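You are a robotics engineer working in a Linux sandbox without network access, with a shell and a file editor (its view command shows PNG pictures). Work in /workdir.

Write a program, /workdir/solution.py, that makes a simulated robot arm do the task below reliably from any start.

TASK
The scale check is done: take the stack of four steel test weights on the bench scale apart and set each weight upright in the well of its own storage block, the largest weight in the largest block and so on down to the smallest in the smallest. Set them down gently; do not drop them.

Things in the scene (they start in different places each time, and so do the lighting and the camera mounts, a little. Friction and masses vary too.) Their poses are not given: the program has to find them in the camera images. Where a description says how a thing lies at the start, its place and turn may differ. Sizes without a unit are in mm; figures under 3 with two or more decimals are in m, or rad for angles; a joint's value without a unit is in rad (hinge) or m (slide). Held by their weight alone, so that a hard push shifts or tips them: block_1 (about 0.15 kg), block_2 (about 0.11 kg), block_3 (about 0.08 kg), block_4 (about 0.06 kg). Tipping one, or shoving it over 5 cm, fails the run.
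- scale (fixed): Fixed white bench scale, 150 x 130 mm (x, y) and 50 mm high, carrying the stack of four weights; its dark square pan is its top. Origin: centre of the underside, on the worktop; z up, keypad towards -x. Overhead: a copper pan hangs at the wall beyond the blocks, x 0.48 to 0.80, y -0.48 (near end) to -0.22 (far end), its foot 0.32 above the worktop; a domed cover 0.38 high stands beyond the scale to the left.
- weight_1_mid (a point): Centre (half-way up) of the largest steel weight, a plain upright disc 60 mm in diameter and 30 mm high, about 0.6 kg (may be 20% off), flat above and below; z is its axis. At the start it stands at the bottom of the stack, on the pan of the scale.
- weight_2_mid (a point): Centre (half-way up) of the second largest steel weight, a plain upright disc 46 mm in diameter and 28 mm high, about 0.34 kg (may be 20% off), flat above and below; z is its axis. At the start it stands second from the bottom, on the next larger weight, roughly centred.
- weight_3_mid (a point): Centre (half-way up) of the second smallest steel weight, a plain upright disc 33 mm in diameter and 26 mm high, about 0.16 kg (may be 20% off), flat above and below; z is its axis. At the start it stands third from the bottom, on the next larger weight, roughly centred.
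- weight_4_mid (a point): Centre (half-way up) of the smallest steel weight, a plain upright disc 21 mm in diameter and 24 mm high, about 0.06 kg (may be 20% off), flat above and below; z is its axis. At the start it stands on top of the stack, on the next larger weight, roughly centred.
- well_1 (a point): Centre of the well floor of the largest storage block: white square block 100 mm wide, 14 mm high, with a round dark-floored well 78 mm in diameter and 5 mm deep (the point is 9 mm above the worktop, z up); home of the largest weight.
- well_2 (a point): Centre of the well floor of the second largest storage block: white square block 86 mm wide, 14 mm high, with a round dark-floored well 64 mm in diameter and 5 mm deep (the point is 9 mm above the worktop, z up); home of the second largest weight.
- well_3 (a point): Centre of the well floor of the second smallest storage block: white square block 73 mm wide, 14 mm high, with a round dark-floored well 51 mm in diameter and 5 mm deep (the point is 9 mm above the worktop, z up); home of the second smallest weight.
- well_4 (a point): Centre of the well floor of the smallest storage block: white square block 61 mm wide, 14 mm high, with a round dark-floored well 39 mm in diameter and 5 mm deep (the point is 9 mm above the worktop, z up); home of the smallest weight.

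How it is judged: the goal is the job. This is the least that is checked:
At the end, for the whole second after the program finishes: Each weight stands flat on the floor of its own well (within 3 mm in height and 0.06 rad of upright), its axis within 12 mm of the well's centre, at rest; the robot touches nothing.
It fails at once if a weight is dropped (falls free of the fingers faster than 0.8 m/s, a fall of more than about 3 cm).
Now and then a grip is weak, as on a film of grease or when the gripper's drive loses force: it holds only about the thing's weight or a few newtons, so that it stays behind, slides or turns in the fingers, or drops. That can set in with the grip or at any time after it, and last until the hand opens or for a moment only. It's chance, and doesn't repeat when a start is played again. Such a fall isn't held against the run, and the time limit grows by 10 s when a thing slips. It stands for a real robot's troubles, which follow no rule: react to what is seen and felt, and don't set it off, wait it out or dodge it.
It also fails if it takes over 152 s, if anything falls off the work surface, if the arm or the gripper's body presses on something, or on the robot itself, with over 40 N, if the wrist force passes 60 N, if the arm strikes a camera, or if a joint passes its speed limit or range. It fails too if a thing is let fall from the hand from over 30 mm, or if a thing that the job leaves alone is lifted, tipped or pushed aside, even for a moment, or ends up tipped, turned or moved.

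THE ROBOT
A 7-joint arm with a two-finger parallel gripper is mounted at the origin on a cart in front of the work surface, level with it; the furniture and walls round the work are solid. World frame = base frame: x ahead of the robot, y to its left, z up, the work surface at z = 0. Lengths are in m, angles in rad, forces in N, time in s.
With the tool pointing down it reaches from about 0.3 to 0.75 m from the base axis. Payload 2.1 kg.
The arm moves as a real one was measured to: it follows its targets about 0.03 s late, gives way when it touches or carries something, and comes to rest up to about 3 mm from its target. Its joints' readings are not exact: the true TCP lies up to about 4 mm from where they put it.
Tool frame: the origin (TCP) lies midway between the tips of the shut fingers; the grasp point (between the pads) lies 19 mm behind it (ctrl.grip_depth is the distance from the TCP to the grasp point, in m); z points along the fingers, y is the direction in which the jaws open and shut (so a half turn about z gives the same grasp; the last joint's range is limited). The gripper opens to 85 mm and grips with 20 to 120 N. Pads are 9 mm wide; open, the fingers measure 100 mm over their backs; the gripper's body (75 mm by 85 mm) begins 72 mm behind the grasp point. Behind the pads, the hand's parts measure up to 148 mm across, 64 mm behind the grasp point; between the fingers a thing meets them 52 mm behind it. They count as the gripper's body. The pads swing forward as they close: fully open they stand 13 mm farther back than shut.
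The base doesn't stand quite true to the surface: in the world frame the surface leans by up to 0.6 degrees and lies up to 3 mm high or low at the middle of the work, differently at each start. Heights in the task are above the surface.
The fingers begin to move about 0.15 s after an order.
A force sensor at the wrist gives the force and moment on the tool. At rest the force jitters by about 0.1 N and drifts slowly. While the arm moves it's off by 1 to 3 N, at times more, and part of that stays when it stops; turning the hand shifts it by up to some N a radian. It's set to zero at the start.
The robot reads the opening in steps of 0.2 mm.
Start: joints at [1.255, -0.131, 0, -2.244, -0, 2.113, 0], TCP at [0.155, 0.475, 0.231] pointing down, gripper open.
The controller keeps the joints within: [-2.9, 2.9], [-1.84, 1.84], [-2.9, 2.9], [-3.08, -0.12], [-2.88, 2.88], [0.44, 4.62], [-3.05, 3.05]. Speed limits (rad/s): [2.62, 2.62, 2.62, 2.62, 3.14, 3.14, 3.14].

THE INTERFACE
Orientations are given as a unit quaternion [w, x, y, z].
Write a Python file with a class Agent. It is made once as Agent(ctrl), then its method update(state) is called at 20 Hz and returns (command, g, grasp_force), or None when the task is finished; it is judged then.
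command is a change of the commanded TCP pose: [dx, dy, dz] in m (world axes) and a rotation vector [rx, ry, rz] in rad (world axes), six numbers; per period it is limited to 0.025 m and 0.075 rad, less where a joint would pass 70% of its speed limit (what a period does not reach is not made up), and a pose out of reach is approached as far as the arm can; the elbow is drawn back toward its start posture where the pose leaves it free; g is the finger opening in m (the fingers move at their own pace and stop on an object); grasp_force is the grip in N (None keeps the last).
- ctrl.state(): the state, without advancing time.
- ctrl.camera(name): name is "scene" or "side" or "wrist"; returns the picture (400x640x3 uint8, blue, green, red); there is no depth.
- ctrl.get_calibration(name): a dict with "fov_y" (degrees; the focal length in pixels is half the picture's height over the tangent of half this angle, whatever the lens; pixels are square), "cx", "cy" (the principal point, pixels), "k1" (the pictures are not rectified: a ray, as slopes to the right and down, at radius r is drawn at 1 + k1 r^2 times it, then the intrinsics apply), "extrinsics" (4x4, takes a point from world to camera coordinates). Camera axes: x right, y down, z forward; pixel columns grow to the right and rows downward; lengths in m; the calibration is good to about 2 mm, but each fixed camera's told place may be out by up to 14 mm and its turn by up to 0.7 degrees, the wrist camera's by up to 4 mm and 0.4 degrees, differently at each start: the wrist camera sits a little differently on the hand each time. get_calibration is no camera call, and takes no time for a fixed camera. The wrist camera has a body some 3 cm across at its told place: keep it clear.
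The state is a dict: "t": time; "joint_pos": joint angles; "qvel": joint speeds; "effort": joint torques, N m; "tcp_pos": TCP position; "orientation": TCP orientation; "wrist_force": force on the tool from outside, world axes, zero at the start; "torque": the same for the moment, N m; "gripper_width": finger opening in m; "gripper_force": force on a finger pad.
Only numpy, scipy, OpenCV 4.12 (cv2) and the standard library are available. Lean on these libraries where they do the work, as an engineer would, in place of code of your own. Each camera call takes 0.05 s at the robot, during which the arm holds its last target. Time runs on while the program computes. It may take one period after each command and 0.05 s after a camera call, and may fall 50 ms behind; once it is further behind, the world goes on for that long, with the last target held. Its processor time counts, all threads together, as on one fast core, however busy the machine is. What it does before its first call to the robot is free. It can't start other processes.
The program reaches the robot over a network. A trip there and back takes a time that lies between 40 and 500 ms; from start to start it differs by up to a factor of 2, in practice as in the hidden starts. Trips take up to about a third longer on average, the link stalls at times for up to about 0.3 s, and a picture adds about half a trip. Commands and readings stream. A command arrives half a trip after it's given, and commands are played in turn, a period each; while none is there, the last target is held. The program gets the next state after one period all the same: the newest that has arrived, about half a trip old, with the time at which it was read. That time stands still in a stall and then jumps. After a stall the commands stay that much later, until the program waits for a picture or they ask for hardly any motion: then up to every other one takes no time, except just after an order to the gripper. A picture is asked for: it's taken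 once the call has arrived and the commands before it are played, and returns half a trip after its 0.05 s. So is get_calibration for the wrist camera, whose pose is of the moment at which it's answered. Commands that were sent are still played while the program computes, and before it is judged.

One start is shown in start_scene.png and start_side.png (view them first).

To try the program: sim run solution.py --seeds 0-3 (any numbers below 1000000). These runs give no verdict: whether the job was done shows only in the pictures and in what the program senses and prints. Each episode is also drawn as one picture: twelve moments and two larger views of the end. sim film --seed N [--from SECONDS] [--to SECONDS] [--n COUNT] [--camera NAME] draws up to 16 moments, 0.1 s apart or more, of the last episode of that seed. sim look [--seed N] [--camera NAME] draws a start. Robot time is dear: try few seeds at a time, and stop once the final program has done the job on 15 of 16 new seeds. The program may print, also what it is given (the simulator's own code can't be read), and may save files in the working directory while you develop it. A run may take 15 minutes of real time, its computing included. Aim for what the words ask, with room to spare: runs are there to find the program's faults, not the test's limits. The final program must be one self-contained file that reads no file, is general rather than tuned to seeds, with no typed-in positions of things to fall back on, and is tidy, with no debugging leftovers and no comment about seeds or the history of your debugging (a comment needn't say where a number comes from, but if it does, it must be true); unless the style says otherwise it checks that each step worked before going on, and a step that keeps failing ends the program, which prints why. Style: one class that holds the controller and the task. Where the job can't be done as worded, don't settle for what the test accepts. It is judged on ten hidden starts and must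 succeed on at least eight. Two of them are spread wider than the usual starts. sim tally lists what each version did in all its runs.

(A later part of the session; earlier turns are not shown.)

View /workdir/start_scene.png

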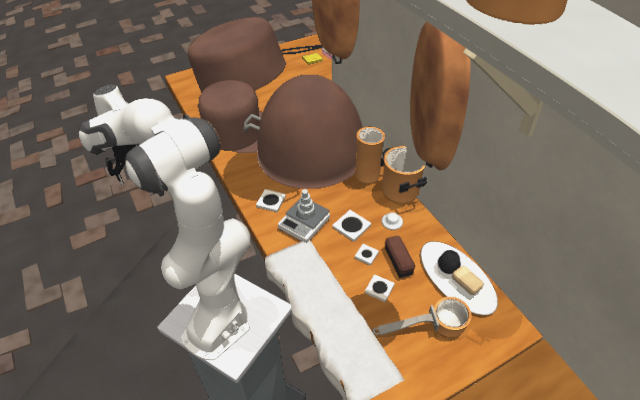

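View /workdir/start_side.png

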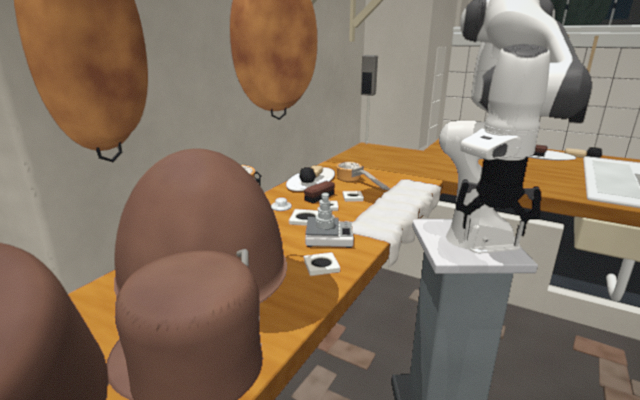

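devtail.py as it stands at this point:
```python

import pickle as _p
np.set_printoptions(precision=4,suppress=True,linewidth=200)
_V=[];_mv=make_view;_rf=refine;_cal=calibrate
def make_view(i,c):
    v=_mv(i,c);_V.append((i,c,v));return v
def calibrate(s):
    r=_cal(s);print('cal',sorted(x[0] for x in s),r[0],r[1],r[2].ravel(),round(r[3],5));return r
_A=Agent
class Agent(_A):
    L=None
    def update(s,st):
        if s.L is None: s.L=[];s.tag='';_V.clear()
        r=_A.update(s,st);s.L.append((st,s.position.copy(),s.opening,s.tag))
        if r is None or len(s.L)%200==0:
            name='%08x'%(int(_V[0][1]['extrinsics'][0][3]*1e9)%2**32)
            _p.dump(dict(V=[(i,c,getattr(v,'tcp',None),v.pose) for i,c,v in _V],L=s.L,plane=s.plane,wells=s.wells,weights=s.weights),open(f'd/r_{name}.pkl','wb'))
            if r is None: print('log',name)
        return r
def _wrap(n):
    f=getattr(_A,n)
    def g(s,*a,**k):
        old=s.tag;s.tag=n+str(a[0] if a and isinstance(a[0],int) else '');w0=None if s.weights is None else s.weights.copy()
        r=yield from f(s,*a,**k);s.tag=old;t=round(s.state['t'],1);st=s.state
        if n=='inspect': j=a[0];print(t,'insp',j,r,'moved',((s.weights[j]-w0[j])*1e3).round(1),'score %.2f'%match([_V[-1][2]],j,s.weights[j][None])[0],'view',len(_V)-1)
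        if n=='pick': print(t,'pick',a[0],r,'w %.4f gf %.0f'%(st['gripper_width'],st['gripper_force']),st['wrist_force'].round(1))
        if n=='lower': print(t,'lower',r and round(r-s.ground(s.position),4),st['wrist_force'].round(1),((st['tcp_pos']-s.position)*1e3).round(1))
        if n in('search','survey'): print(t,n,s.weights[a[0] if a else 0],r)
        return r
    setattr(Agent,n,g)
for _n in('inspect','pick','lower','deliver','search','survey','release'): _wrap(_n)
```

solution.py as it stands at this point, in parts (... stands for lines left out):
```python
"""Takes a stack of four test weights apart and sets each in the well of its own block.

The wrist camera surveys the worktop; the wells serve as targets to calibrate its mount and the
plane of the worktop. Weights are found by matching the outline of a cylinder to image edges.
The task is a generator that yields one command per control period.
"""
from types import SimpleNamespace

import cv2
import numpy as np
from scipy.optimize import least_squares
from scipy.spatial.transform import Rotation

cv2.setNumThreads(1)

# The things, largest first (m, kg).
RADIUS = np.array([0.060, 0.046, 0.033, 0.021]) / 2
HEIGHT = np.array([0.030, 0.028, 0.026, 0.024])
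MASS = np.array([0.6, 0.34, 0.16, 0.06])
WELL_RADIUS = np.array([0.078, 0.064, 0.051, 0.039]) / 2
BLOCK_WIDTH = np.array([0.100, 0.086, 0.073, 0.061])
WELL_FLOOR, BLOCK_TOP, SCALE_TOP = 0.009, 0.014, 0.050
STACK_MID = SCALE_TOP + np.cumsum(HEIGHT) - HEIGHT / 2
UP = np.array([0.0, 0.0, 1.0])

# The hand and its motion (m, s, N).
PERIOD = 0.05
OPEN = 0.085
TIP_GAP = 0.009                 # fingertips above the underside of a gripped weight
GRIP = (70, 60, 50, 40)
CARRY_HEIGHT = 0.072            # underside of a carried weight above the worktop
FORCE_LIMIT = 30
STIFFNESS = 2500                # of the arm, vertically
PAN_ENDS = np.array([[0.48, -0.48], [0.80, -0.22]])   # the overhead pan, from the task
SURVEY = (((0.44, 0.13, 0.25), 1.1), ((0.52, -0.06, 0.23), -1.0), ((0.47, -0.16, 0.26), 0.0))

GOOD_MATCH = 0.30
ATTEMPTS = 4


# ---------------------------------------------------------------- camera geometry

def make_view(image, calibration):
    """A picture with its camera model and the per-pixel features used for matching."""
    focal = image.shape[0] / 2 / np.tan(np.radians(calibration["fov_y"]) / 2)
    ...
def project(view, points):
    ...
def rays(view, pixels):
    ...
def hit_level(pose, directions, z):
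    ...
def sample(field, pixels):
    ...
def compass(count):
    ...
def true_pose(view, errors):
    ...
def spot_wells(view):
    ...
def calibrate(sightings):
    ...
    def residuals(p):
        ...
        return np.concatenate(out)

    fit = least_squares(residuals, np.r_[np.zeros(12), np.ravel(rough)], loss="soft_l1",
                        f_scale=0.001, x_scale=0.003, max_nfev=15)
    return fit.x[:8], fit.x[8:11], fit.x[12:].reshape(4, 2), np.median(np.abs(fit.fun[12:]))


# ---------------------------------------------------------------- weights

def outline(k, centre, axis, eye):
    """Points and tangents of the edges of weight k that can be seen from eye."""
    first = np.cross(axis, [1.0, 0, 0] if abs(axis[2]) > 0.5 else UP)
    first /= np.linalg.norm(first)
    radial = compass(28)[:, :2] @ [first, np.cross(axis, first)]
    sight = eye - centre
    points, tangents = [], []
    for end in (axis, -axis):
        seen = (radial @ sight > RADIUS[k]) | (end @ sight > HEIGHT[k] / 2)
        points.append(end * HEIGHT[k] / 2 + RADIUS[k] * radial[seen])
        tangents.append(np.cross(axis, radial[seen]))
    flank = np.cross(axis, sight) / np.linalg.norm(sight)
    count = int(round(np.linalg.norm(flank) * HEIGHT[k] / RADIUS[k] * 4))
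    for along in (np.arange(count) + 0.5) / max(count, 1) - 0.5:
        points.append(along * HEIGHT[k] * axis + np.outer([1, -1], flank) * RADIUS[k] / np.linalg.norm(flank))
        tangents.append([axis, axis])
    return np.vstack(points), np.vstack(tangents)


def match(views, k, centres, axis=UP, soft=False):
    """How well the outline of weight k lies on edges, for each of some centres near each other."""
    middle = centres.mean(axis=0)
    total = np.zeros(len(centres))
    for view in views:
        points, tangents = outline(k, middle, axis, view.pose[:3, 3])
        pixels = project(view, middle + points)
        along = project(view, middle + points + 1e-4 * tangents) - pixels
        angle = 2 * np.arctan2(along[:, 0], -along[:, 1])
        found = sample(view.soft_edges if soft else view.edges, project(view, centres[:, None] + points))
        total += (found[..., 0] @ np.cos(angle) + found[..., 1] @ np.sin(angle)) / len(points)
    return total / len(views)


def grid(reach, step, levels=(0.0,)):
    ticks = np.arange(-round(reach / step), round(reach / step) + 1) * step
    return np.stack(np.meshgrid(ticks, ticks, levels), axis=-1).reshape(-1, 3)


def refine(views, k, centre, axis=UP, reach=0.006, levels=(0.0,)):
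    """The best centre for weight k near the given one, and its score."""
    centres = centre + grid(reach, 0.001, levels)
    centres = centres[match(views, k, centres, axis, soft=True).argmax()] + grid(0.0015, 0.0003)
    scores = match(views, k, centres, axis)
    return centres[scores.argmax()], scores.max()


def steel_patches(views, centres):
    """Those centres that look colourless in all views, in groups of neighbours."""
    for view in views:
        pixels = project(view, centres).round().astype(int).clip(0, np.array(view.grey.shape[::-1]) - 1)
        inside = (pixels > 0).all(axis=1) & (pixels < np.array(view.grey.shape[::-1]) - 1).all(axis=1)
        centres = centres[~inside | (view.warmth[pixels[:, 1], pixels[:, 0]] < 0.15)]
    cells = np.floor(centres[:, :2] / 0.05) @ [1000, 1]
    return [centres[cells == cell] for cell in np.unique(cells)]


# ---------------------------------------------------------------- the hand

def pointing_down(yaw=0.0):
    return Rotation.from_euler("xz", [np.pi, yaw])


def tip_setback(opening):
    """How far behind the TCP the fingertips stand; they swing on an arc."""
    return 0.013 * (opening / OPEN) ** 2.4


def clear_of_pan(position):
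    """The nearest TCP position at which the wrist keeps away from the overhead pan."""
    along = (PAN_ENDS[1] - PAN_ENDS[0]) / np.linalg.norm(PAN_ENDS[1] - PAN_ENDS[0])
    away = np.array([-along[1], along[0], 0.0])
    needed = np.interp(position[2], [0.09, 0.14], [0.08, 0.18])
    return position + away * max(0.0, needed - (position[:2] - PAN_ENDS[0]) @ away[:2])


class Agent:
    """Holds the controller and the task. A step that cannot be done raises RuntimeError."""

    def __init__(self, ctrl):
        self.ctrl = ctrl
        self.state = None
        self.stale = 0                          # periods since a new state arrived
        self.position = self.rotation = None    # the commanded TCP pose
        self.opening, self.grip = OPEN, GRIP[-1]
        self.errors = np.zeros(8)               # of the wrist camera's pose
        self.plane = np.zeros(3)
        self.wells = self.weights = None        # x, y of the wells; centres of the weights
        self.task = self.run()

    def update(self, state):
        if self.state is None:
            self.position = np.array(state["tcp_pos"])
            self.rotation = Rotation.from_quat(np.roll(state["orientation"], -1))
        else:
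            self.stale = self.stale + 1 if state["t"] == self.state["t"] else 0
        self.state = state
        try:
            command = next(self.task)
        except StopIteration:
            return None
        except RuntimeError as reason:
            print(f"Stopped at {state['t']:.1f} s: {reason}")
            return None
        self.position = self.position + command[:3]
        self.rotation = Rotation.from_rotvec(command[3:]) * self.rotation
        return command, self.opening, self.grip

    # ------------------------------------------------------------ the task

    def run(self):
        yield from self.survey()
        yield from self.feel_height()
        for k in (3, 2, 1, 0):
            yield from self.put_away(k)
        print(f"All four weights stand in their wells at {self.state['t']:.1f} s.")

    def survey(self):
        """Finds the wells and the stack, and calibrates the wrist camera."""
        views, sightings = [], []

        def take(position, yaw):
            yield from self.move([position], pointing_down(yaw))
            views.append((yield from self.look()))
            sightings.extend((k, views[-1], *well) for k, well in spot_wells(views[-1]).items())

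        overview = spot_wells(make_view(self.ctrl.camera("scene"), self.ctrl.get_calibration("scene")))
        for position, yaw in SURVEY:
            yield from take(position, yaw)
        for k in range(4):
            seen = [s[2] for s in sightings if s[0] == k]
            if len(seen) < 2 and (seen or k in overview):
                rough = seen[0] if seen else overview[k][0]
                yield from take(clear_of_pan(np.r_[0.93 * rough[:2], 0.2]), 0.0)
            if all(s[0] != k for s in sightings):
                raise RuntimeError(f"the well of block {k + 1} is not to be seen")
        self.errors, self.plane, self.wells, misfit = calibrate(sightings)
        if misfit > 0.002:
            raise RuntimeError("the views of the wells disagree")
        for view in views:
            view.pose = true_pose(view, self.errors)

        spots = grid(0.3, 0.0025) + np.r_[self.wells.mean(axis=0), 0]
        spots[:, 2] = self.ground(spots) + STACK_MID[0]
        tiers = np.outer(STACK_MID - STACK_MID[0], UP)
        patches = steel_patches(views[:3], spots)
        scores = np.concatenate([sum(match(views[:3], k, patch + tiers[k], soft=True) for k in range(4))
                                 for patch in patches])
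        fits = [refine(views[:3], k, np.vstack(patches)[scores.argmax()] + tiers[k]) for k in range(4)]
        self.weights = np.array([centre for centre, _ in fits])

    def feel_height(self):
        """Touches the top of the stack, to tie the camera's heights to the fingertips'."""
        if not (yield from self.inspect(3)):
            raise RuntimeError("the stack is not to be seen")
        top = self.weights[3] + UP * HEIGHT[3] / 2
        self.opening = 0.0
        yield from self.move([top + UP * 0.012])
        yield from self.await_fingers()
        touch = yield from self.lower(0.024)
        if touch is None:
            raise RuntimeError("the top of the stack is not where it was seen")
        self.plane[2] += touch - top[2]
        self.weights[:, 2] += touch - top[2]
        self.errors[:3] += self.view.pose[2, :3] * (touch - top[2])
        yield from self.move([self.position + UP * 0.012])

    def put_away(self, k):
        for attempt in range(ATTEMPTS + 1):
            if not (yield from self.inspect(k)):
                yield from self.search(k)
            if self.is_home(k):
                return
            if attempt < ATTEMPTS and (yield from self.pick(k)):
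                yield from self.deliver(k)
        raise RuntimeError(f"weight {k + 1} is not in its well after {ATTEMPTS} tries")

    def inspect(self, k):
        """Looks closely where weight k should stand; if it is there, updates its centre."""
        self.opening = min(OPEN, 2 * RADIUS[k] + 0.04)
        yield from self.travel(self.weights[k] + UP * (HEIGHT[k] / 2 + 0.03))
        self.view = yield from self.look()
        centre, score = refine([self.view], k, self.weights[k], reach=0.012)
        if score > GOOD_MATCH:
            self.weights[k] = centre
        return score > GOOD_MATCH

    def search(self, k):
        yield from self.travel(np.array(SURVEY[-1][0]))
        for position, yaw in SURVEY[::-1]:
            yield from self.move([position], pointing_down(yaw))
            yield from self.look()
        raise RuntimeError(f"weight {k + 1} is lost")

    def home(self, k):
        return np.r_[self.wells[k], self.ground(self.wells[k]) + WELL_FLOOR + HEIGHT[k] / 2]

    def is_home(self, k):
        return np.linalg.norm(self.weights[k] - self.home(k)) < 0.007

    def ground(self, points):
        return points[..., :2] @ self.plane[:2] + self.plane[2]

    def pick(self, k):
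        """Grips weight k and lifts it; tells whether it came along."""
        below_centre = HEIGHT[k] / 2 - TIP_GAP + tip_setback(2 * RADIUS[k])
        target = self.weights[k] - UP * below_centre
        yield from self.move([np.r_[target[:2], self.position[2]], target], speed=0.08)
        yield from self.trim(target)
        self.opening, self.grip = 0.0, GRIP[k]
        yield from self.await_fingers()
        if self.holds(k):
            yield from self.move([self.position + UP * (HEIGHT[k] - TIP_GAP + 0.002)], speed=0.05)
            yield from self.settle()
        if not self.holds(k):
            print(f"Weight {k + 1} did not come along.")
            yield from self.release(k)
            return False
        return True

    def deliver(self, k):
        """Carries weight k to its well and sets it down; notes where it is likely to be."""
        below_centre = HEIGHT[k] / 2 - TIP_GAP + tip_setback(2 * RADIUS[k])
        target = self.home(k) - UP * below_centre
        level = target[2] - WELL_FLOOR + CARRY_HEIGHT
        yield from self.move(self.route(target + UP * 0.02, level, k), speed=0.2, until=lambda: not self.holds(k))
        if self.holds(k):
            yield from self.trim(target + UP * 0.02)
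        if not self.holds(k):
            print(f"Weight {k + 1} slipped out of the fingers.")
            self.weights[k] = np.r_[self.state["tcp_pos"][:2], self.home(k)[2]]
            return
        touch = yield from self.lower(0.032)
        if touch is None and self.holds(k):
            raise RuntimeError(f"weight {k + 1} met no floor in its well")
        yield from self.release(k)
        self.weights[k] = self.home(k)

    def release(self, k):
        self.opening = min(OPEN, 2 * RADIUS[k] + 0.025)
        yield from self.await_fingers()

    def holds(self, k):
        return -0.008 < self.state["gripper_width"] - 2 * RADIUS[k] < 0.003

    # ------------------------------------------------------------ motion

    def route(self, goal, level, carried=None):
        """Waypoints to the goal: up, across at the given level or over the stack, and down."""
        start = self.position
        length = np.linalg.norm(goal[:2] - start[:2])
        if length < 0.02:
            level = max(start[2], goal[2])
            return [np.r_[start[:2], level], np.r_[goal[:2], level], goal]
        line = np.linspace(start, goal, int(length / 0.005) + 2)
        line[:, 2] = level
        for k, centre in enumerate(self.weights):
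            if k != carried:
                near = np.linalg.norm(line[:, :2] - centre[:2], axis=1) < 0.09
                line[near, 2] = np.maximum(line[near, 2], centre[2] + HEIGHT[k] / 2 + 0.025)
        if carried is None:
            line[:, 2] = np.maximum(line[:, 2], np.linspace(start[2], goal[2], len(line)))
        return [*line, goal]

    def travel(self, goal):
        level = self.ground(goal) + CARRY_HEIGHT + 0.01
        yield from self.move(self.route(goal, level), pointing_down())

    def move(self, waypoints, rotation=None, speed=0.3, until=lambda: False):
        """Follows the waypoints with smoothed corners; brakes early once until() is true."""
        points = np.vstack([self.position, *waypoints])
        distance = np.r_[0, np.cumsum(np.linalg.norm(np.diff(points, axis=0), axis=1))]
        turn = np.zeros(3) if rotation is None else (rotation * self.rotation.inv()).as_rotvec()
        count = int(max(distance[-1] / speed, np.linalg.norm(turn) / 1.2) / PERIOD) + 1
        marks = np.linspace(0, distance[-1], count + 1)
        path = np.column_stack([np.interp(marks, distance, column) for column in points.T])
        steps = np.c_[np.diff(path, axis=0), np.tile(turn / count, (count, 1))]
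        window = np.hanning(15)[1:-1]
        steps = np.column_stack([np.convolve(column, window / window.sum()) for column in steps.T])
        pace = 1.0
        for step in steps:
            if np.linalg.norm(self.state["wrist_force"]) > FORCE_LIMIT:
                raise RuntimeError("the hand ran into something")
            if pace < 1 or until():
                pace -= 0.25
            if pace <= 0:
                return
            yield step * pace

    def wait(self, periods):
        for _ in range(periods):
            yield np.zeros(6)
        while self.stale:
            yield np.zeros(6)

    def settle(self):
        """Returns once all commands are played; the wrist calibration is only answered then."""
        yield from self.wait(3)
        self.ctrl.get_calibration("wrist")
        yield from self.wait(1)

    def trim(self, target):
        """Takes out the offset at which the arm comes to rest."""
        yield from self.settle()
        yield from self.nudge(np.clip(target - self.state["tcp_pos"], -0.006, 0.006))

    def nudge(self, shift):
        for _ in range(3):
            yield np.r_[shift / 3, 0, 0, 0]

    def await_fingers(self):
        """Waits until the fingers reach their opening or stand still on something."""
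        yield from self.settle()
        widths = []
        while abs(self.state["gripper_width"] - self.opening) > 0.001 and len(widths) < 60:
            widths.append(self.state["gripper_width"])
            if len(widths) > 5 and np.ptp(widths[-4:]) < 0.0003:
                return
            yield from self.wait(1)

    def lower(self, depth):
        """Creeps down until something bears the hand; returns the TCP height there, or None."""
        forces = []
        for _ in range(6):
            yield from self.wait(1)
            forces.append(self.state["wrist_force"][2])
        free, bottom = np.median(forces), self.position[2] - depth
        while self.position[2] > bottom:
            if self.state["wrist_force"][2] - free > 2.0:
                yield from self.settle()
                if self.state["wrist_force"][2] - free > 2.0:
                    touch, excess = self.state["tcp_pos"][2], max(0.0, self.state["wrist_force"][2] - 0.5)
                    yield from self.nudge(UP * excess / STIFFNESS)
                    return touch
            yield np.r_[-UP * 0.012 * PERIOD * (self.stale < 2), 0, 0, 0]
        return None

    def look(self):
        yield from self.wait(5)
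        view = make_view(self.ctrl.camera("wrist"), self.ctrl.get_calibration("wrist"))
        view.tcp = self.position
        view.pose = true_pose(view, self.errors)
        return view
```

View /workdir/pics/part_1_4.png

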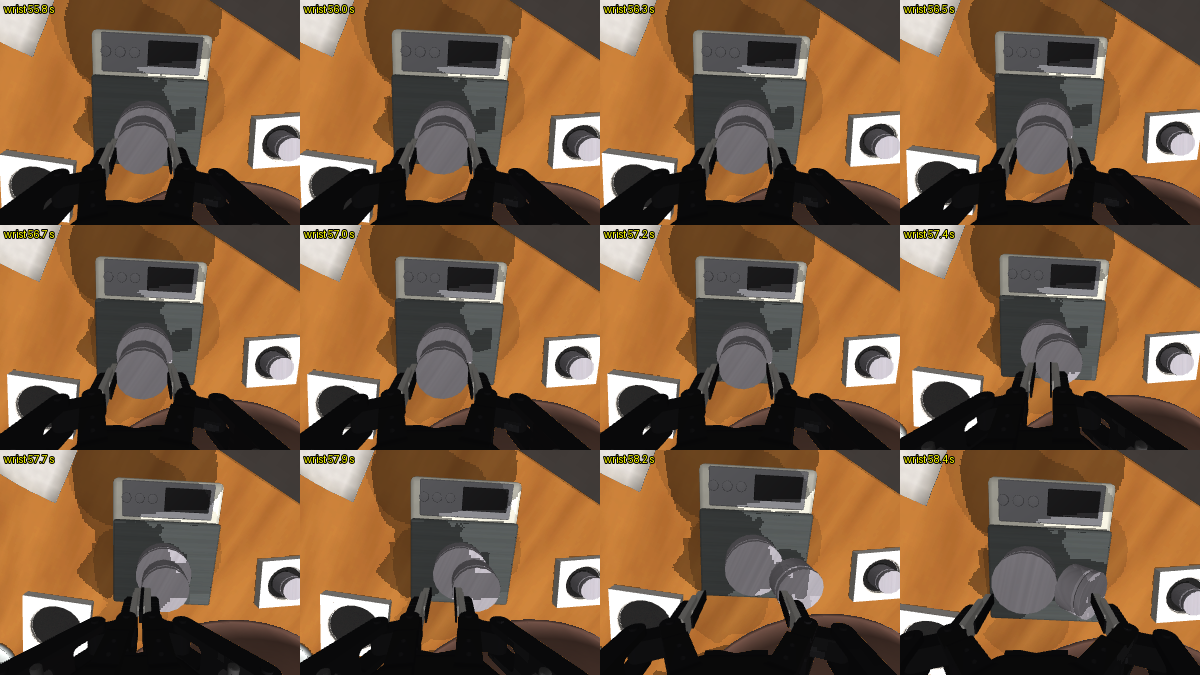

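```bash
cd /workdir; python3 - <<'E'
s=open('solution.py').read()
head=s[:s.index("# ---------------------------------------------------------------- weights")]
head=head.replace("MASS = np.array([0.6, 0.34, 0.16, 0.06])\n","SIZE = np.c_[RADIUS, HEIGHT]\n").replace("(m, kg)","(m)").replace("import least_squares","import least_squares, minimize").replace("GOOD_MATCH = 0.30","GOOD_MATCH = 0.35                # share of an outline that must lie on edges").replace("CARRY_HEIGHT = 0.072","CARRY_HEIGHT = 0.068").replace("from types","from itertools import product\nfrom types").replace("ATTEMPTS = 4\n","ATTEMPTS = 5\n")
open('solution.py','w').write(head+'''# ---------------------------------------------------------------- weights

def outline(size, sight, axis):
    """Points and tangents of the visible edges of a cylinder; sight leads from it to the eye."""
    radius, height = size
    first = np.cross(axis, [1.0, 0, 0] if abs(axis[2]) > 0.5 else UP)
    first /= np.linalg.norm(first)
    second = np.cross(axis, first)
    circle = compass(28)[:, :2]
    radial, tangential = circle @ [first, second], circle @ [second, -first]
    points, tangents = [], []
    for end in (axis, -axis):
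        seen = (radial @ sight > radius) | (end @ sight > height / 2)
        points.append(end * height / 2 + radius * radial[seen])
        tangents.append(tangential[seen])
    flank = np.cross(axis, sight) / np.linalg.norm(sight)
    slant = np.linalg.norm(flank)
    count = int(round(4 * slant * height / radius))
    for i in range(count):
        points.append(((i + 0.5) / count - 0.5) * height * axis + np.outer([1, -1], flank) * radius / slant)
        tangents.append([axis, axis])
    return np.vstack(points), np.vstack(tangents)


def match(views, size, centres, axis=UP, soft=False):
    """How well a cylinder's outline lies on edges, for each of some centres near each other."""
    middle = centres.mean(axis=0)
    total = np.zeros(len(centres))
    for view in views:
        points, tangents = outline(size, view.pose[:3, 3] - middle, axis)
        along = project(view, middle + points + 1e-4 * tangents) - project(view, middle + points)
        angle = 2 * np.arctan2(along[:, 0], -along[:, 1])
        found = sample(view.soft_edges if soft else view.edges, project(view, centres[:, None] + points))
        total += (found[..., 0] @ np.cos(angle) + found[..., 1] @ np.sin(angle)) / len(points)
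    return total / len(views)


def grid(reach, step):
    ticks = np.arange(-round(reach / step), round(reach / step) + 1) * step
    return np.stack(np.meshgrid(ticks, ticks, [0.0]), axis=-1).reshape(-1, 3)


def fit_upright(views, size, centre, reach):
    """The best centre at the same level for an upright cylinder, and its score."""
    centres = centre + grid(reach, 0.001)
    centres = centres[match(views, size, centres, soft=True).argmax()] + grid(0.0015, 0.0003)
    scores = match(views, size, centres)
    return centres[scores.argmax()], scores.max()


def fit_pose(views, size, centre, axis):
    """The best centre and axis for a cylinder near the given ones, and their score."""
    across = np.linalg.svd(axis[None])[2][1:]

    def pose(p):
        tipped = axis + p[3:] @ across
        return centre + p[:3], tipped / np.linalg.norm(tipped)

    def cost(p):
        middle, direction = pose(p)
        return -match(views, size, middle[None], direction)[0]

    simplex = np.vstack([np.zeros(5), np.diag([0.0015, 0.0015, 0.004, 0.12, 0.12])])
    fit = minimize(cost, simplex[0], method="Nelder-Mead", options={"initial_simplex": simplex, "maxfev": 120})
    return (*pose(fit.x), -fit.fun)


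def warmth_at(views, points):
    """Red-over-blue colouring of the points in each view; zero outside the picture."""
    pixels = [project(view, points)[:, ::-1].T for view in views]
    return np.array([map_coordinates(view.warmth, at, order=0) for view, at in zip(views, pixels)])


def steel_patches(views, centres, radius):
    """The centres about which all views show no colour, in groups of neighbours."""
    for offset in 0.5 * radius * compass(4):
        centres = centres[warmth_at(views, centres + offset).max(axis=0) < 0.2]
    cells = np.floor(centres[:, :2] / 0.06) @ [1000, 1]
    return [centres[cells == cell] for cell in np.unique(cells)]


def find_stray(views, earlier, k, spots, others):
    """Looks for weight k, standing or lying, over spots of the worktop and on the other weights.

    What the earlier views show as well is discounted. others: {index: centre}.
    Returns centre, axis and score.
    """
    def novelty(centre, axis, score):
        return score - max(0.0, match(earlier, SIZE[k], centre[None], axis)[0] - 0.1)

    def vacant(centres):
        free = np.ones(len(centres), bool)
        for j, other in others.items():
            free &= ((np.linalg.norm(centres[:, :2] - other[:2], axis=1) > RADIUS[j] + 0.006)
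                     | (centres[:, 2] > other[2] + HEIGHT[j] / 2 + 0.006))
        return centres[free]

    fits = []
    for j, other in others.items():
        centre, score = fit_upright(views, SIZE[k], other + UP * (HEIGHT[j] + HEIGHT[k]) / 2, RADIUS[j])
        fits.append((centre, UP, score))
    standing = [UP], HEIGHT[k] / 2 + np.linspace(0, SCALE_TOP, 6)
    lying = compass(20)[:10], RADIUS[k] + np.array([0, WELL_FLOOR + 0.002, SCALE_TOP - 0.002])
    for axes, levels in (standing, lying):
        if max(fit[2] for fit in fits) > GOOD_MATCH + 0.1:
            break
        hits = []
        for level in levels:
            for patch, axis in product(steel_patches(views, vacant(spots + UP * level), RADIUS[k]), axes):
                scores = match(views, SIZE[k], patch, axis, soft=True)
                centre = patch[scores.argmax()]
                if scores.max() > 0.1:
                    hits.append((novelty(centre, axis, scores.max()), centre, axis))
        for _, centre, axis in sorted(hits, key=lambda hit: -hit[0])[:5]:
            centre, axis, score = fit_pose(views, SIZE[k], centre, axis)
            fits.append((centre, axis, novelty(centre, axis, score)))
    return max(fits, key=lambda fit: fit[2])


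# ---------------------------------------------------------------- the hand

def hand_rotation(yaw=0.0, lean=0.0):
    """The hand pointing down; lean tips its wrist towards the direction yaw."""
    return Rotation.from_euler("xyz", [np.pi, lean, yaw])


def tip_setback(opening):
    """How far behind the TCP the fingertips stand; they swing on an arc."""
    return 0.013 * (opening / OPEN) ** 2.4


def grasp_offset(k, rotation):
    """From the centre of weight k to the TCP of a hand that holds it."""
    return rotation.apply(UP) * (HEIGHT[k] / 2 - TIP_GAP + tip_setback(2 * RADIUS[k]))


def clear_of_pan(position):
    """The nearest TCP position at which the wrist keeps away from the overhead pan."""
    along = (PAN_ENDS[1] - PAN_ENDS[0]) / np.linalg.norm(PAN_ENDS[1] - PAN_ENDS[0])
    away = np.array([-along[1], along[0], 0.0])
    needed = np.interp(position[2], [0.09, 0.14], [0.1, 0.18])
    return position + away * max(0.0, needed - (position[:2] - PAN_ENDS[0]) @ away[:2])


class Agent:
    """Holds the controller and the task. A step that cannot be done raises RuntimeError."""

    def __init__(self, ctrl):
        self.ctrl = ctrl
        self.state = None
        self.stale = 0                          # periods since a new state arrived
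        self.position = self.rotation = None    # the commanded TCP pose
        self.opening, self.grip = OPEN, GRIP[-1]
        self.errors = np.zeros(8)               # of the wrist camera's pose
        self.plane = np.zeros(3)                # the worktop: z = plane . [x, y, 1]
        self.wells = None                       # x, y of each
        self.weights = None                     # centre of each
        self.axes = np.tile(UP, (4, 1))         # axis of each weight
        self.survey_views, self.views = [], []  # the first views and the latest ones
        self.falls = 0
        self.task = self.run()

    def update(self, state):
        if self.state is None:
            self.position = np.array(state["tcp_pos"])
            self.rotation = Rotation.from_quat(np.roll(state["orientation"], -1))
        else:
            self.stale = self.stale + 1 if state["t"] == self.state["t"] else 0
        self.state = state
        try:
            command = next(self.task)
        except StopIteration:
            return None
        except RuntimeError as reason:
            print(f"Stopped at {state['t']:.1f} s: {reason}.")
            return None
        self.position = self.position + command[:3]
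        self.rotation = Rotation.from_rotvec(command[3:]) * self.rotation
        return command, self.opening, self.grip

    # ------------------------------------------------------------ the task

    def run(self):
        yield from self.survey()
        yield from self.feel_height()
        checked = {}    # weight -> falls so far when it was seen at home; a fall may disturb it
        while pending := [k for k in (3, 2, 1, 0) if checked.get(k) != self.falls]:
            k = min(pending, key=lambda j: j in checked)
            yield from self.put_away(k)
            checked[k] = self.falls
        print(f"All four weights stand in their wells at {self.state['t']:.1f} s.")

    def put_away(self, k):
        in_sight = yield from self.inspect(k)
        tried = []
        for attempt in range(ATTEMPTS + 1):
            if not in_sight:
                yield from self.search(k)
            if self.is_home(k):
                return
            if attempt == ATTEMPTS:
                raise RuntimeError(f"weight {k + 1} is not in its well after {ATTEMPTS} tries")
            falls = self.falls
            taking, placing = self.plan_grasp(k, tried)
            if not (yield from self.approach(k, taking)):
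                tried.append(taking)
            elif (yield from self.pick(k)):
                yield from self.deliver(k, placing)
            yield from self.withdraw()
            in_sight = self.falls == falls and self.stands(k) and (yield from self.inspect(k))

    def home(self, k):
        return np.r_[self.wells[k], self.ground(self.wells[k]) + WELL_FLOOR + HEIGHT[k] / 2]

    def is_home(self, k):
        return abs(self.axes[k, 2]) > 0.98 and np.linalg.norm(self.weights[k] - self.home(k)) < 0.007

    def stands(self, k):
        return abs(self.axes[k, 2]) > 0.7

    def ground(self, points):
        return points[..., :2] @ self.plane[:2] + self.plane[2]

    def worktop_spots(self, middle, reach):
        spots = grid(reach, 0.0025) + np.r_[middle[:2], 0]
        spots[:, 2] = self.ground(spots)
        return spots

    # ------------------------------------------------------------ finding things

    def look(self):
        yield from self.wait(5)
        view = make_view(self.ctrl.camera("wrist"), self.ctrl.get_calibration("wrist"))
        view.tcp = self.position
        view.pose = true_pose(view, self.errors)
        return view

    def survey(self):
        """Finds the wells and the stack, and calibrates the wrist camera."""
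        views, sightings = [], []

        def take(position, yaw):
            yield from self.move([position], hand_rotation(yaw))
            views.append((yield from self.look()))
            sightings.extend((k, views[-1], *well) for k, well in spot_wells(views[-1]).items())

        overview = spot_wells(make_view(self.ctrl.camera("scene"), self.ctrl.get_calibration("scene")))
        for position, yaw in SURVEY:
            yield from take(position, yaw)
        for k in range(4):
            seen = [s[2] for s in sightings if s[0] == k]
            if len(seen) < 2 and (seen or k in overview):
                rough = seen[0] if seen else overview[k][0]
                yield from take(clear_of_pan(np.r_[0.93 * rough[:2], 0.2]), 0.0)
            if all(s[0] != k for s in sightings):
                raise RuntimeError(f"the well of block {k + 1} is not to be seen")
        self.errors, self.plane, self.wells, misfit = calibrate(sightings)
        if misfit > 0.002:
            raise RuntimeError("the views of the wells disagree")
        self.survey_views = views = views[:len(SURVEY)]
        for view in views:
            view.pose = true_pose(view, self.errors)

        tiers = np.outer(STACK_MID - STACK_MID[0], UP)
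        spots = self.worktop_spots(self.wells.mean(axis=0), 0.3) + UP * STACK_MID[0]
        patches = steel_patches(views, spots, RADIUS[0])
        scores = [sum(match(views, SIZE[k], patch + tiers[k], soft=True) for k in range(4))
                  for patch in patches]
        lowest = np.vstack(patches)[np.concatenate(scores).argmax()]
        self.weights = np.array([fit_upright(views, SIZE[k], lowest + tiers[k], 0.006)[0] for k in range(4)])

    def feel_height(self):
        """Touches the top of the stack, to tie the camera's heights to the fingertips'."""
        if not (yield from self.inspect(3)):
            raise RuntimeError("the stack is not to be seen")
        top = self.weights[3] + UP * HEIGHT[3] / 2
        self.opening = 0.0
        yield from self.move([top + UP * 0.012])
        yield from self.await_fingers()
        touch = yield from self.lower(0.026)
        if touch is None:
            raise RuntimeError("the top of the stack is not where it was seen")
        self.plane[2] += touch - top[2]
        self.weights[:, 2] += touch - top[2]
        self.errors[:3] += self.views[0].pose[2, :3] * (touch - top[2])
        for view in self.survey_views:
            view.pose = true_pose(view, self.errors)
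        yield from self.move([self.position + UP * 0.012])

    def inspect(self, k):
        """Looks closely where weight k should stand; if it is there, updates its centre."""
        self.opening = min(OPEN, 2 * RADIUS[k] + 0.04)
        for shift in (0.0, -0.02):
            yield from self.travel(self.weights[k] + [shift, 0, HEIGHT[k] / 2 + 0.03], hand_rotation(), k)
            self.views = [(yield from self.look())]
            centre, score = fit_upright(self.views, SIZE[k], self.weights[k], 0.012)
            if score > GOOD_MATCH:
                self.weights[k], self.axes[k] = centre, UP
                if np.linalg.norm(centre - self.home(k)) < 0.02:
                    self.follow_well(k)
                return True
        return False

    def follow_well(self, k):
        """Updates well k from the latest views if its block has been shifted."""
        rim = np.r_[self.wells[k], self.ground(self.wells[k]) + (WELL_FLOOR + BLOCK_TOP) / 2]
        centre, score = fit_upright(self.views, (WELL_RADIUS[k] - 0.001, 0.0), rim, 0.02)
        if score > GOOD_MATCH + 0.1 and np.linalg.norm(centre - rim) > 0.003:
            self.wells[k] = centre[:2]

    def search(self, k):
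        """Finds weight k round the place where it was last known, looking wider the second time."""
        self.opening = OPEN
        last = self.weights[k]
        others = {j: self.weights[j] for j in range(4) if j != k}
        for height, reach, farthest in ((0.185, 0.13, 0.6), (0.26, 0.3, 0.5)):
            middle = np.r_[last[:2] * min(1, farthest / np.linalg.norm(last[:2])), height]
            self.views = []
            for shift in ([0, 0.07, 0], [-0.04, 0, 0], [0.02, -0.07, 0]):
                yield from self.travel(clear_of_pan(middle + shift), hand_rotation(), k)
                self.views.append((yield from self.look()))
            spots = self.worktop_spots(last, reach)
            centre, axis, score = find_stray(self.views, self.survey_views, k, spots, others)
            if score > GOOD_MATCH - 0.05:
                self.weights[k], self.axes[k] = centre, axis
                for j in range(4):
                    self.follow_well(j)
                return
        raise RuntimeError(f"weight {k + 1} is not to be found")

    # ------------------------------------------------------------ choosing a grasp

    def plan_grasp(self, k, tried):
        """Hand rotations for taking weight k and for setting it down.

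        A lying weight is taken with the hand leaning one way and set down with it leaning the other.
        """
        def cost(rotation):
            repeats = sum((rotation * old.inv()).magnitude() < 0.5 for old in tried)
            return (self.awkwardness(k, self.weights[k], rotation) + self.clutter(k, rotation)
                    + 0.03 * repeats)

        if self.stands(k):
            return min((hand_rotation(yaw) for yaw in np.linspace(-1.5, 1.5, 13)), key=cost), hand_rotation()
        along = np.arctan2(self.axes[k, 1], self.axes[k, 0])
        plans = []
        for side in (1, -1):
            choices = [hand_rotation(yaw, -side * 0.87) for yaw in np.linspace(-3, 3, 31)]
            costs = [self.awkwardness(k, self.home(k), choice) for choice in choices]
            for yaw, lean in product((along, along + np.pi), (0.7, 0.5, 0.3)):
                taking = hand_rotation(yaw, side * lean)
                plans.append((cost(taking) + min(costs) - 0.04 * lean, taking, choices[np.argmin(costs)]))
        return min(plans, key=lambda plan: plan[0])[1:]

    def awkwardness(self, k, centre, rotation):
        """By how much (m) a hand on weight k cramps the arm or crowds the other weights."""
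        x_axis, jaw_axis, z_axis = rotation.as_matrix().T
        wrist = centre - 0.33 * z_axis
        distance = np.linalg.norm(wrist[:2])
        yaw = np.arctan2(x_axis[1], x_axis[0])
        cost = max(0, 0.34 - distance, distance - 0.55) + 0.002 * abs(yaw)
        cost += 0.3 * max(0, abs(yaw - np.arctan2(wrist[1], wrist[0])) - 2.1)
        cost += np.linalg.norm(clear_of_pan(wrist) - wrist)
        # The hand as balls: distance behind the weight, distance to either side, radius.
        balls = [(0.0, RADIUS[k] + 0.014, 0.008), (0.025, RADIUS[k] + 0.014, 0.008),
                 (0.05, RADIUS[k] + 0.02, 0.018), (0.08, 0.05, 0.025), (0.13, 0.0, 0.05)]
        for (back, aside, radius), side, j in product(balls, (1, -1), set(range(4)) - {k}):
            offset = centre - back * z_axis + side * aside * jaw_axis - self.weights[j]
            gap = max(np.linalg.norm(offset[:2]) - RADIUS[j], offset[2] - HEIGHT[j] / 2 + 0.004)
            cost += 2 * max(0, radius - gap)
        return cost

    def clutter(self, k, rotation):
        """A cost for a weight on the worktop: the fingers should come in over bare wood."""
        centre = self.weights[k]
        if centre[2] - self.ground(centre) > SCALE_TOP:
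            return 0.0
        _, jaw_axis, z_axis = rotation.as_matrix().T
        points = np.array([centre + side * (RADIUS[k] + aside) * jaw_axis - back * z_axis for side, aside, back
                           in product((1, -1), (0.008, 0.016, 0.024), (0.0, 0.02, 0.04))])
        wood = 0.8 * np.percentile(self.views[0].warmth[::8, ::8], 85)
        return 0.05 * np.mean(warmth_at(self.views, points).max(axis=0) < wood)

    # ------------------------------------------------------------ handling a weight

    def approach(self, k, rotation):
        """Brings the open fingers round weight k; tells whether they got there unhindered."""
        self.opening = min(OPEN, 2 * RADIUS[k] + 0.02)
        target = self.weights[k] + grasp_offset(k, rotation)
        ahead = target - 0.04 * rotation.apply(UP)
        yield from self.travel(ahead, rotation, k)

        def blocked():
            return np.linalg.norm(self.state["wrist_force"]) > 8

        yield from self.move([ahead, target], speed=0.05, until=blocked)
        if not blocked():
            yield from self.trim(target)
        return not blocked()

    def pick(self, k):
        """Grips weight k and lifts it; tells whether it came along in a firm grip."""
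        def weak():
            return self.state["gripper_force"] < 0.45 * GRIP[k] or not self.holds(k)

        self.opening, self.grip = 2 * RADIUS[k] - 0.012, GRIP[k]
        yield from self.await_fingers()
        rest = self.position
        if not weak():
            yield from self.move([rest + UP * 0.018], speed=0.04, until=weak)
        if not weak():
            return True
        print(f"The grip on weight {k + 1} is weak; taking it anew.")
        yield from self.settle()
        if self.holds(k) and self.position[2] > rest[2] + 0.002:
            yield from self.lower(self.position[2] - rest[2])
        yield from self.release(k)
        return False

    def deliver(self, k, rotation):
        """Carries weight k to its well and sets it down; notes where it is likely to be."""
        upright = abs((rotation * self.rotation.inv()).apply(self.axes[k])[2])
        extra = HEIGHT[k] / 2 * (upright - 1) + RADIUS[k] * np.sqrt(max(0, 1 - upright ** 2))
        above = self.home(k) + grasp_offset(k, rotation) + UP * (extra + 0.018)
        for waypoints, turned in self.route(above, rotation, k):
            if self.holds(k):
                yield from self.move(waypoints, turned, speed=0.18, until=lambda: not self.holds(k))
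        if self.holds(k):
            yield from self.trim(above)
        if not self.holds(k):
            print(f"Weight {k + 1} slipped out of the fingers.")
            self.weights[k] = self.state["tcp_pos"]
            self.falls += 1
            return
        touch = yield from self.lower(0.032)
        if touch is None and self.holds(k):
            raise RuntimeError(f"weight {k + 1} met no floor in its well")
        yield from self.release(k)
        self.weights[k], self.axes[k] = self.home(k), UP

    def release(self, k):
        self.opening = min(OPEN, 2 * RADIUS[k] + 0.02)
        yield from self.await_fingers()

    def withdraw(self):
        yield from self.move([self.position - 0.04 * self.rotation.apply(UP)], speed=0.15)

    def holds(self, k):
        return -0.008 < self.state["gripper_width"] - 2 * RADIUS[k] < 0.003

    # ------------------------------------------------------------ motion

    def route(self, goal, rotation, k):
        """Legs (waypoints, final rotation) to the goal, low but over all things other than weight k."""
        start = self.position
        length = np.linalg.norm(goal[:2] - start[:2])
        turning = (rotation * self.rotation.inv()).magnitude() > 0.1
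        line = np.linspace(start, goal, int(length / 0.005) + 2)
        hang = RADIUS[k] + 0.01 if turning else TIP_GAP
        if length > 0.03 or turning:
            floor = self.ground(line) + CARRY_HEIGHT + hang
            line[:, 2] = floor if self.holds(k) else np.maximum(floor, line[:, 2])
        for j in set(range(4)) - {k}:
            near = np.linalg.norm(line[:, :2] - self.weights[j, :2], axis=1) < (0.14 if turning else 0.09)
            line[near, 2] = np.maximum(line[near, 2], self.weights[j, 2] + HEIGHT[j] / 2 + 0.013 + hang)
        line = [point if point[2] < 0.11 else clear_of_pan(point) for point in line]
        beside = any(np.linalg.norm(goal[:2] - other[:2]) < 0.09 and other[2] > goal[2] - 0.02
                     for other in np.delete(self.weights, k, axis=0))
        end = line[-1] if beside and not self.holds(k) else goal
        if turning:
            return [(line[:1], self.rotation), (line, rotation), ([end], rotation)]
        return [([*line, end], rotation)]

    def travel(self, goal, rotation, k):
        for waypoints, turned in self.route(goal, rotation, k):
            yield from self.move(waypoints, turned)

    def move(self, waypoints, rotation=None, speed=0.3, until=lambda: False):
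        """Follows the waypoints with smoothed corners; brakes early once until() is true."""
        points = np.vstack([self.position, *waypoints])
        distance = np.r_[0, np.cumsum(np.linalg.norm(np.diff(points, axis=0), axis=1))]
        # Turning by yaw and lean keeps the last joint from going the wrong way round.
        first, last = ((r * hand_rotation().inv()).as_euler("xyz")
                       for r in (self.rotation, self.rotation if rotation is None else rotation))
        count = int(max(distance[-1] / speed, np.linalg.norm((last - first) / [0.6, 0.6, 1.2])) / PERIOD) + 1
        share = np.linspace(0, 1, count + 1)
        path = np.column_stack([*(np.interp(share * distance[-1], distance, column) for column in points.T),
                                first + np.outer(share, last - first)])
        window = np.hanning(15)[1:-1]
        path = convolve1d(np.pad(path, ((5, 6), (0, 0)), "edge"), window / window.sum(), axis=0, mode="nearest")
        turns = Rotation.concatenate([self.rotation, Rotation.from_euler("xyz", path[:, 3:]) * hand_rotation()])
        steps = np.c_[np.diff(path[:, :3], axis=0, prepend=points[:1]), (turns[1:] * turns[:-1].inv()).as_rotvec()]
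        pace = 1.0
        for step in steps:
            force = self.state["wrist_force"]
            if np.linalg.norm(force) > FORCE_LIMIT and force @ step[:3] < 0:
                raise RuntimeError("the hand ran into something")
            if pace < 1 or until():
                pace -= max(0.25, 0.1 * PERIOD / (np.linalg.norm(step[:3]) + 1e-6))
            if pace <= 0:
                return
            yield step * pace

'''+s[s.index("    def wait(self"):s.index("    def look(self")].rstrip()+"\n")
s=open('solution.py').read().replace("from scipy.optimize","from scipy.ndimage import convolve1d, map_coordinates\nfrom scipy.optimize")
open('solution.py','w').write(s)
t=open('devtail.py').read().replace("_rf=refine;","").replace("[_V[-1][2]],j,","[_V[-1][2]],SIZE[j],").replace("'release')","'release','approach')").replace("        return r\n    setattr","        if n=='approach' and (not r or s.rotation.apply([1,0,0])[0]<.99): print(t,'approach',r,s.rotation.as_euler('xyz'),st['joint_pos'].round(2),st['wrist_force'].round(1))\n        return r\n    setattr")
t+='''
_fs=find_stray
def find_stray(*a):
    r=_fs(*a);print('stray',a[2],r,'view',len(_V)-1);return r
def _fw(s,k):
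    o=s.wells[k].copy();_A.follow_well(s,k)
    if (o!=s.wells[k]).any(): print('well moved',k,(s.wells[k]-o)*1e3)
Agent.follow_well=_fw
'''
open('devtail.py','w').write(t)
open('droptail.py','w').write('''
# test harness: lets go of one or two weights in transit to exercise the recovery
_B=Agent
class Agent(_B):
    plan=None
    def holds(s,k): return _B.holds(s,k)
    def update(s,st):
        r=_B.update(s,st)
        if r is None: return r
        if s.plan is None:
            g=np.random.default_rng(int(abs(_V[0][1]['extrinsics'][0][3])*1e9));s.plan={'deliver%d'%k:int(g.integers(8,32)) for k in g.choice(4,2,replace=False,p=[.15,.25,.3,.3])};s.loose=0;print(s.plan)
        if s.tag in s.plan:
            s.plan[s.tag]-=1
            if s.plan[s.tag]==0: s.loose=4;s.lw=r[1]+.013
        if s.loose: s.loose-=1;return r[0],s.lw,r[2]
        return r
''')
E
cat solution.py devtail.py droptail.py > drop.py; sim run drop.py --seeds 9-11 > o.txt; grep -v "cal " o.txt
```

```text
seed 9: ran (102.48 s, 2.15 s of it while the program computed)
  peaks (forces smoothed over 0.04 s; joint_speed as a share of its limit): {'wrist_N': 14.26, 'joint_speed': 0.46}
  printed:
    {'deliver3': 23, 'deliver1': 31}
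    12.2 survey [0.501  0.0148 0.0655] None
    15.7 insp 3 True moved [ 0.3 -0.7  0. ] score 0.61 view 6
    19.3 lower 0.1583 [-1.4 -0.5  4.8] [-0.2  1.2  1.7]
    20.9 insp 3 True moved [0.6 0.  0. ] score 0.61 view 7
    25.6 pick 3 True w 0.0180 gf 40 [-0.8 -0.9 -0.4]
    Weight 4 slipped out of the fingers.
    stray 3 (array([ 0.4551, -0.0859,  0.015 ]), array([-0.014 , -0.0071,  0.9999]), np.float64(0.781889248445117)) view 10
    32.7 search [ 0.4551 -0.0859  0.015 ] None
    39.0 approach True [ 3.1416  0.     -1.    ] [-0.22  0.19  0.03 -2.53 -0.01  2.72  0.82] [-1.3 -2.1  1.5]
    40.8 pick 3 True w 0.0171 gf 42 [-1.2 -0.3 -0.7]
    48.7 lower 0.0197 [-1.5  0.1  5.7] [0.1 2.1 1.1]
    51.0 insp 3 True moved [ 3.  -0.3  0. ] score 0.68 view 11
    53.8 insp 2 True moved [ 0.3 -0.7  0. ] score 0.59 view 12
    58.5 pick 2 True w 0.0299 gf 52 [-0.9 -0.4 -1.7]
    63.8 lower 0.0173 [-1.9 -0.6  5. ] [-1.   1.7  1.1]
    66.2 insp 2 True moved [0.3 0.  0. ] score 0.66 view 13
    68.0 insp 1 True moved [ 0.6 -1.   0. ] score 0.65 view 14
    72.7 pick 1 True w 0.0424 gf 64 [-0.7 -0.8 -3.4]
    Weight 2 slipped out of the fingers.
    stray 1 (array([ 0.6561, -0.1127,  0.0237]), array([-0.0153,  0.0042,  0.9999]), np.float64(0.5532771781672607)) view 17
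    80.7 search [ 0.6561 -0.1127  0.0237] None
    83.2 insp 0 True moved [0.7 0.  0. ] score 0.76 view 18
    87.9 pick 0 True w 0.0561 gf 78 [-0.9 -0.3 -6.5]
    92.7 lower 0.013 [-1.9 -0.7 -1.4] [-1.9 -0.  -0. ]
    95.0 insp 0 True moved [-0.3 -1.   0. ] score 0.66 view 19
    98.2 insp 3 True moved [0.3 0.4 0. ] score 0.66 view 20
    100.6 insp 2 True moved [0.3 0.  0. ] score 0.68 view 21
    All four weights stand in their wells at 100.6 s.
    log ef761720
seed 10: ran (124.87 s, 3.23 s of it while the program computed)
  peaks (forces smoothed over 0.04 s; joint_speed as a share of its limit): {'wrist_N': 18.06, 'joint_speed': 0.47}
  printed:
    {'deliver0': 25, 'deliver3': 15}
    13.2 survey [0.5332 0.0195 0.0639] None
    16.8 insp 3 True moved [ 0.3 -0.7  0. ] score 0.47 view 6
    19.9 lower 0.1626 [-1.   0.4  6.3] [-0.1  1.1  1.6]
    21.5 insp 3 True moved [0.6 0.3 0. ] score 0.53 view 7
    26.1 pick 3 True w 0.0180 gf 40 [ 0.5  0.1 -0.6]
    Weight 4 slipped out of the fingers.
    stray 3 (array([ 0.5251, -0.1417,  0.0231]), array([-0.0372,  0.999 ,  0.0249]), np.float64(0.5510988929656114)) view 10
    32.8 search [ 0.5251 -0.1417  0.0231] None
    41.2 approach True [3.1416 0.7    1.608 ] [ 0.15  0.42 -0.17 -2.23 -1.01  2.37 -0.76] [-0.3 -0.3  0.8]
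    42.9 pick 3 True w 0.0167 gf 40 [ 0.1 -0.7 -0.6]
    51.4 lower 0.0189 [-0.7  0.7  5.2] [0.8 1.8 1.7]
    56.6 insp 3 True moved [ 1.3 -2.3  0. ] score 0.69 view 11
    59.4 insp 2 True moved [-0.3 -3.7  0. ] score 0.61 view 12
    64.0 pick 2 True w 0.0301 gf 52 [ 0.3  0.  -1.4]
    69.0 lower 0.0175 [-0.4  0.4  2.2] [-1.5  1.   0.9]
    71.2 insp 2 True moved [-0.4 -1.   0. ] score 0.70 view 13
    73.1 insp 1 True moved [-0.3 -0.7  0. ] score 0.64 view 14
    77.8 pick 1 True w 0.0424 gf 64 [ 0.5  0.2 -3.3]
    82.7 lower 0.0152 [-1.   0.6  3.5] [-1.3  1.7  0.9]
    85.0 insp 1 True moved [-0.7 -0.7  0. ] score 0.64 view 15
    86.8 insp 0 True moved [ 0.7 -0.6  0. ] score 0.68 view 16
    91.5 pick 0 True w 0.0561 gf 78 [ 0.3  0.3 -6.6]
    Weight 1 slipped out of the fingers.
    stray 0 (array([0.4669, 0.2007, 0.0341]), array([ 0.0726, -0.1412,  0.9873]), np.float64(0.6829097205108039)) view 19
    98.6 search [0.4669 0.2007 0.0341] None
    104.7 approach True [-3.1416  0.     -1.25  ] [ 0.39  0.26  0.01 -2.37 -0.01  2.63  1.66] [ 0.9 -0.  -0.1]
    106.4 pick 0 True w 0.0560 gf 77 [ 0.9 -0.2 -6.3]
    112.9 lower 0.019 [-0.8 -0.4 -2. ] [-1.9  0.3 -0.1]
    115.2 insp 0 True moved [-2.  -1.7  0. ] score 0.67 view 20
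    118.5 insp 3 True moved [0.6 0.3 0. ] score 0.67 view 21
    121.2 insp 2 True moved [0. 0. 0.] score 0.69 view 22
    123.0 insp 1 True moved [0. 0. 0.] score 0.64 view 23
    All four weights stand in their wells at 123.0 s.
    log ee3a22c7
seed 11: ran (99.67 s, 2.84 s of it while the program computed)
  peaks (forces smoothed over 0.04 s; joint_speed as a share of its limit): {'wrist_N': 14.81, 'joint_speed': 0.72}
  printed:
    {'deliver2': 8, 'deliver1': 26}
    12.7 survey [0.4544 0.0161 0.0609] None
    15.5 insp 3 True moved [ 0.3 -1.7  0. ] score 0.59 view 6
    18.5 lower 0.1606 [-0.8  0.1  4.2] [-0.2  1.2  1.4]
    20.1 insp 3 True moved [0.7 0.3 0. ] score 0.58 view 7
    24.6 pick 3 True w 0.0180 gf 40 [-0.5  0.3 -0.6]
    29.4 lower 0.0186 [-0.9  0.1  2.4] [-1.   1.5  1.1]
    31.7 insp 3 True moved [ 0.  -0.7  0. ] score 0.77 view 8
    33.5 insp 2 True moved [ 0.3 -1.   0. ] score 0.61 view 9
    38.0 pick 2 True w 0.0301 gf 52 [-0.7  0.2 -1.2]
    Weight 3 slipped out of the fingers.
    stray 2 (array([ 0.4728, -0.0266,  0.0658]), array([0.0083, 0.9992, 0.0388]), np.float64(0.5737119884565658)) view 12
    43.9 search [ 0.4728 -0.0266  0.0658] None
    52.6 approach True [ 3.1416  0.7    -1.5791] [-0.47  0.29  0.11 -2.28  0.75  2.13  0.66] [-0.2  0.1  0.3]
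    54.3 pick 2 True w 0.0297 gf 52 [-0.1  0.  -1.2]
    62.9 lower 0.0207 [-1.3  0.4  1.5] [-2.  18.5 -1.8]
    68.0 insp 2 True moved [0.4 9.7 0. ] score 0.67 view 13
    71.6 approach False [ 3.1416  0.     -0.25  ] [-0.48  0.42  0.12 -2.06 -0.15  2.39  0.09] [-2.4  0.2  9.7]
    75.0 insp 2 True moved [ 1.  -0.3  0. ] score 0.68 view 14
    80.5 approach True [ 3.1416  0.     -1.5   ] [-0.38  0.46 -0.02 -2.06  0.1   2.44  1.11] [-0.8  1.9  0.5]
    82.1 pick 2 True w 0.0260 gf 46 [-0.   0.6 -1.2]
    88.4 lower 0.0215 [-1.   0.3  2.6] [-4.6 19.  -3.6]
    90.7 insp 2 True moved [8.4 6.  0. ] score 0.47 view 15
    94.4 approach False [3.1416 0.     0.5   ] [-0.34  0.41 -0.01 -2.09 -0.14  2.48 -0.65] [-1.9 -1.1 16.1]
    98.0 insp 2 True moved [-2.  -1.6  0. ] score 0.65 view 16
    Stopped at 98.0 s: weight 3 is not in its well after 5 tries.
    log ef6ee470
seed 9 drawn, picture: /workdir/pics/film_13_9.png
seed 10 drawn, picture: /workdir/pics/film_13_10.png
seed 11 drawn, picture: /workdir/pics/film_13_11.png
3 run
```

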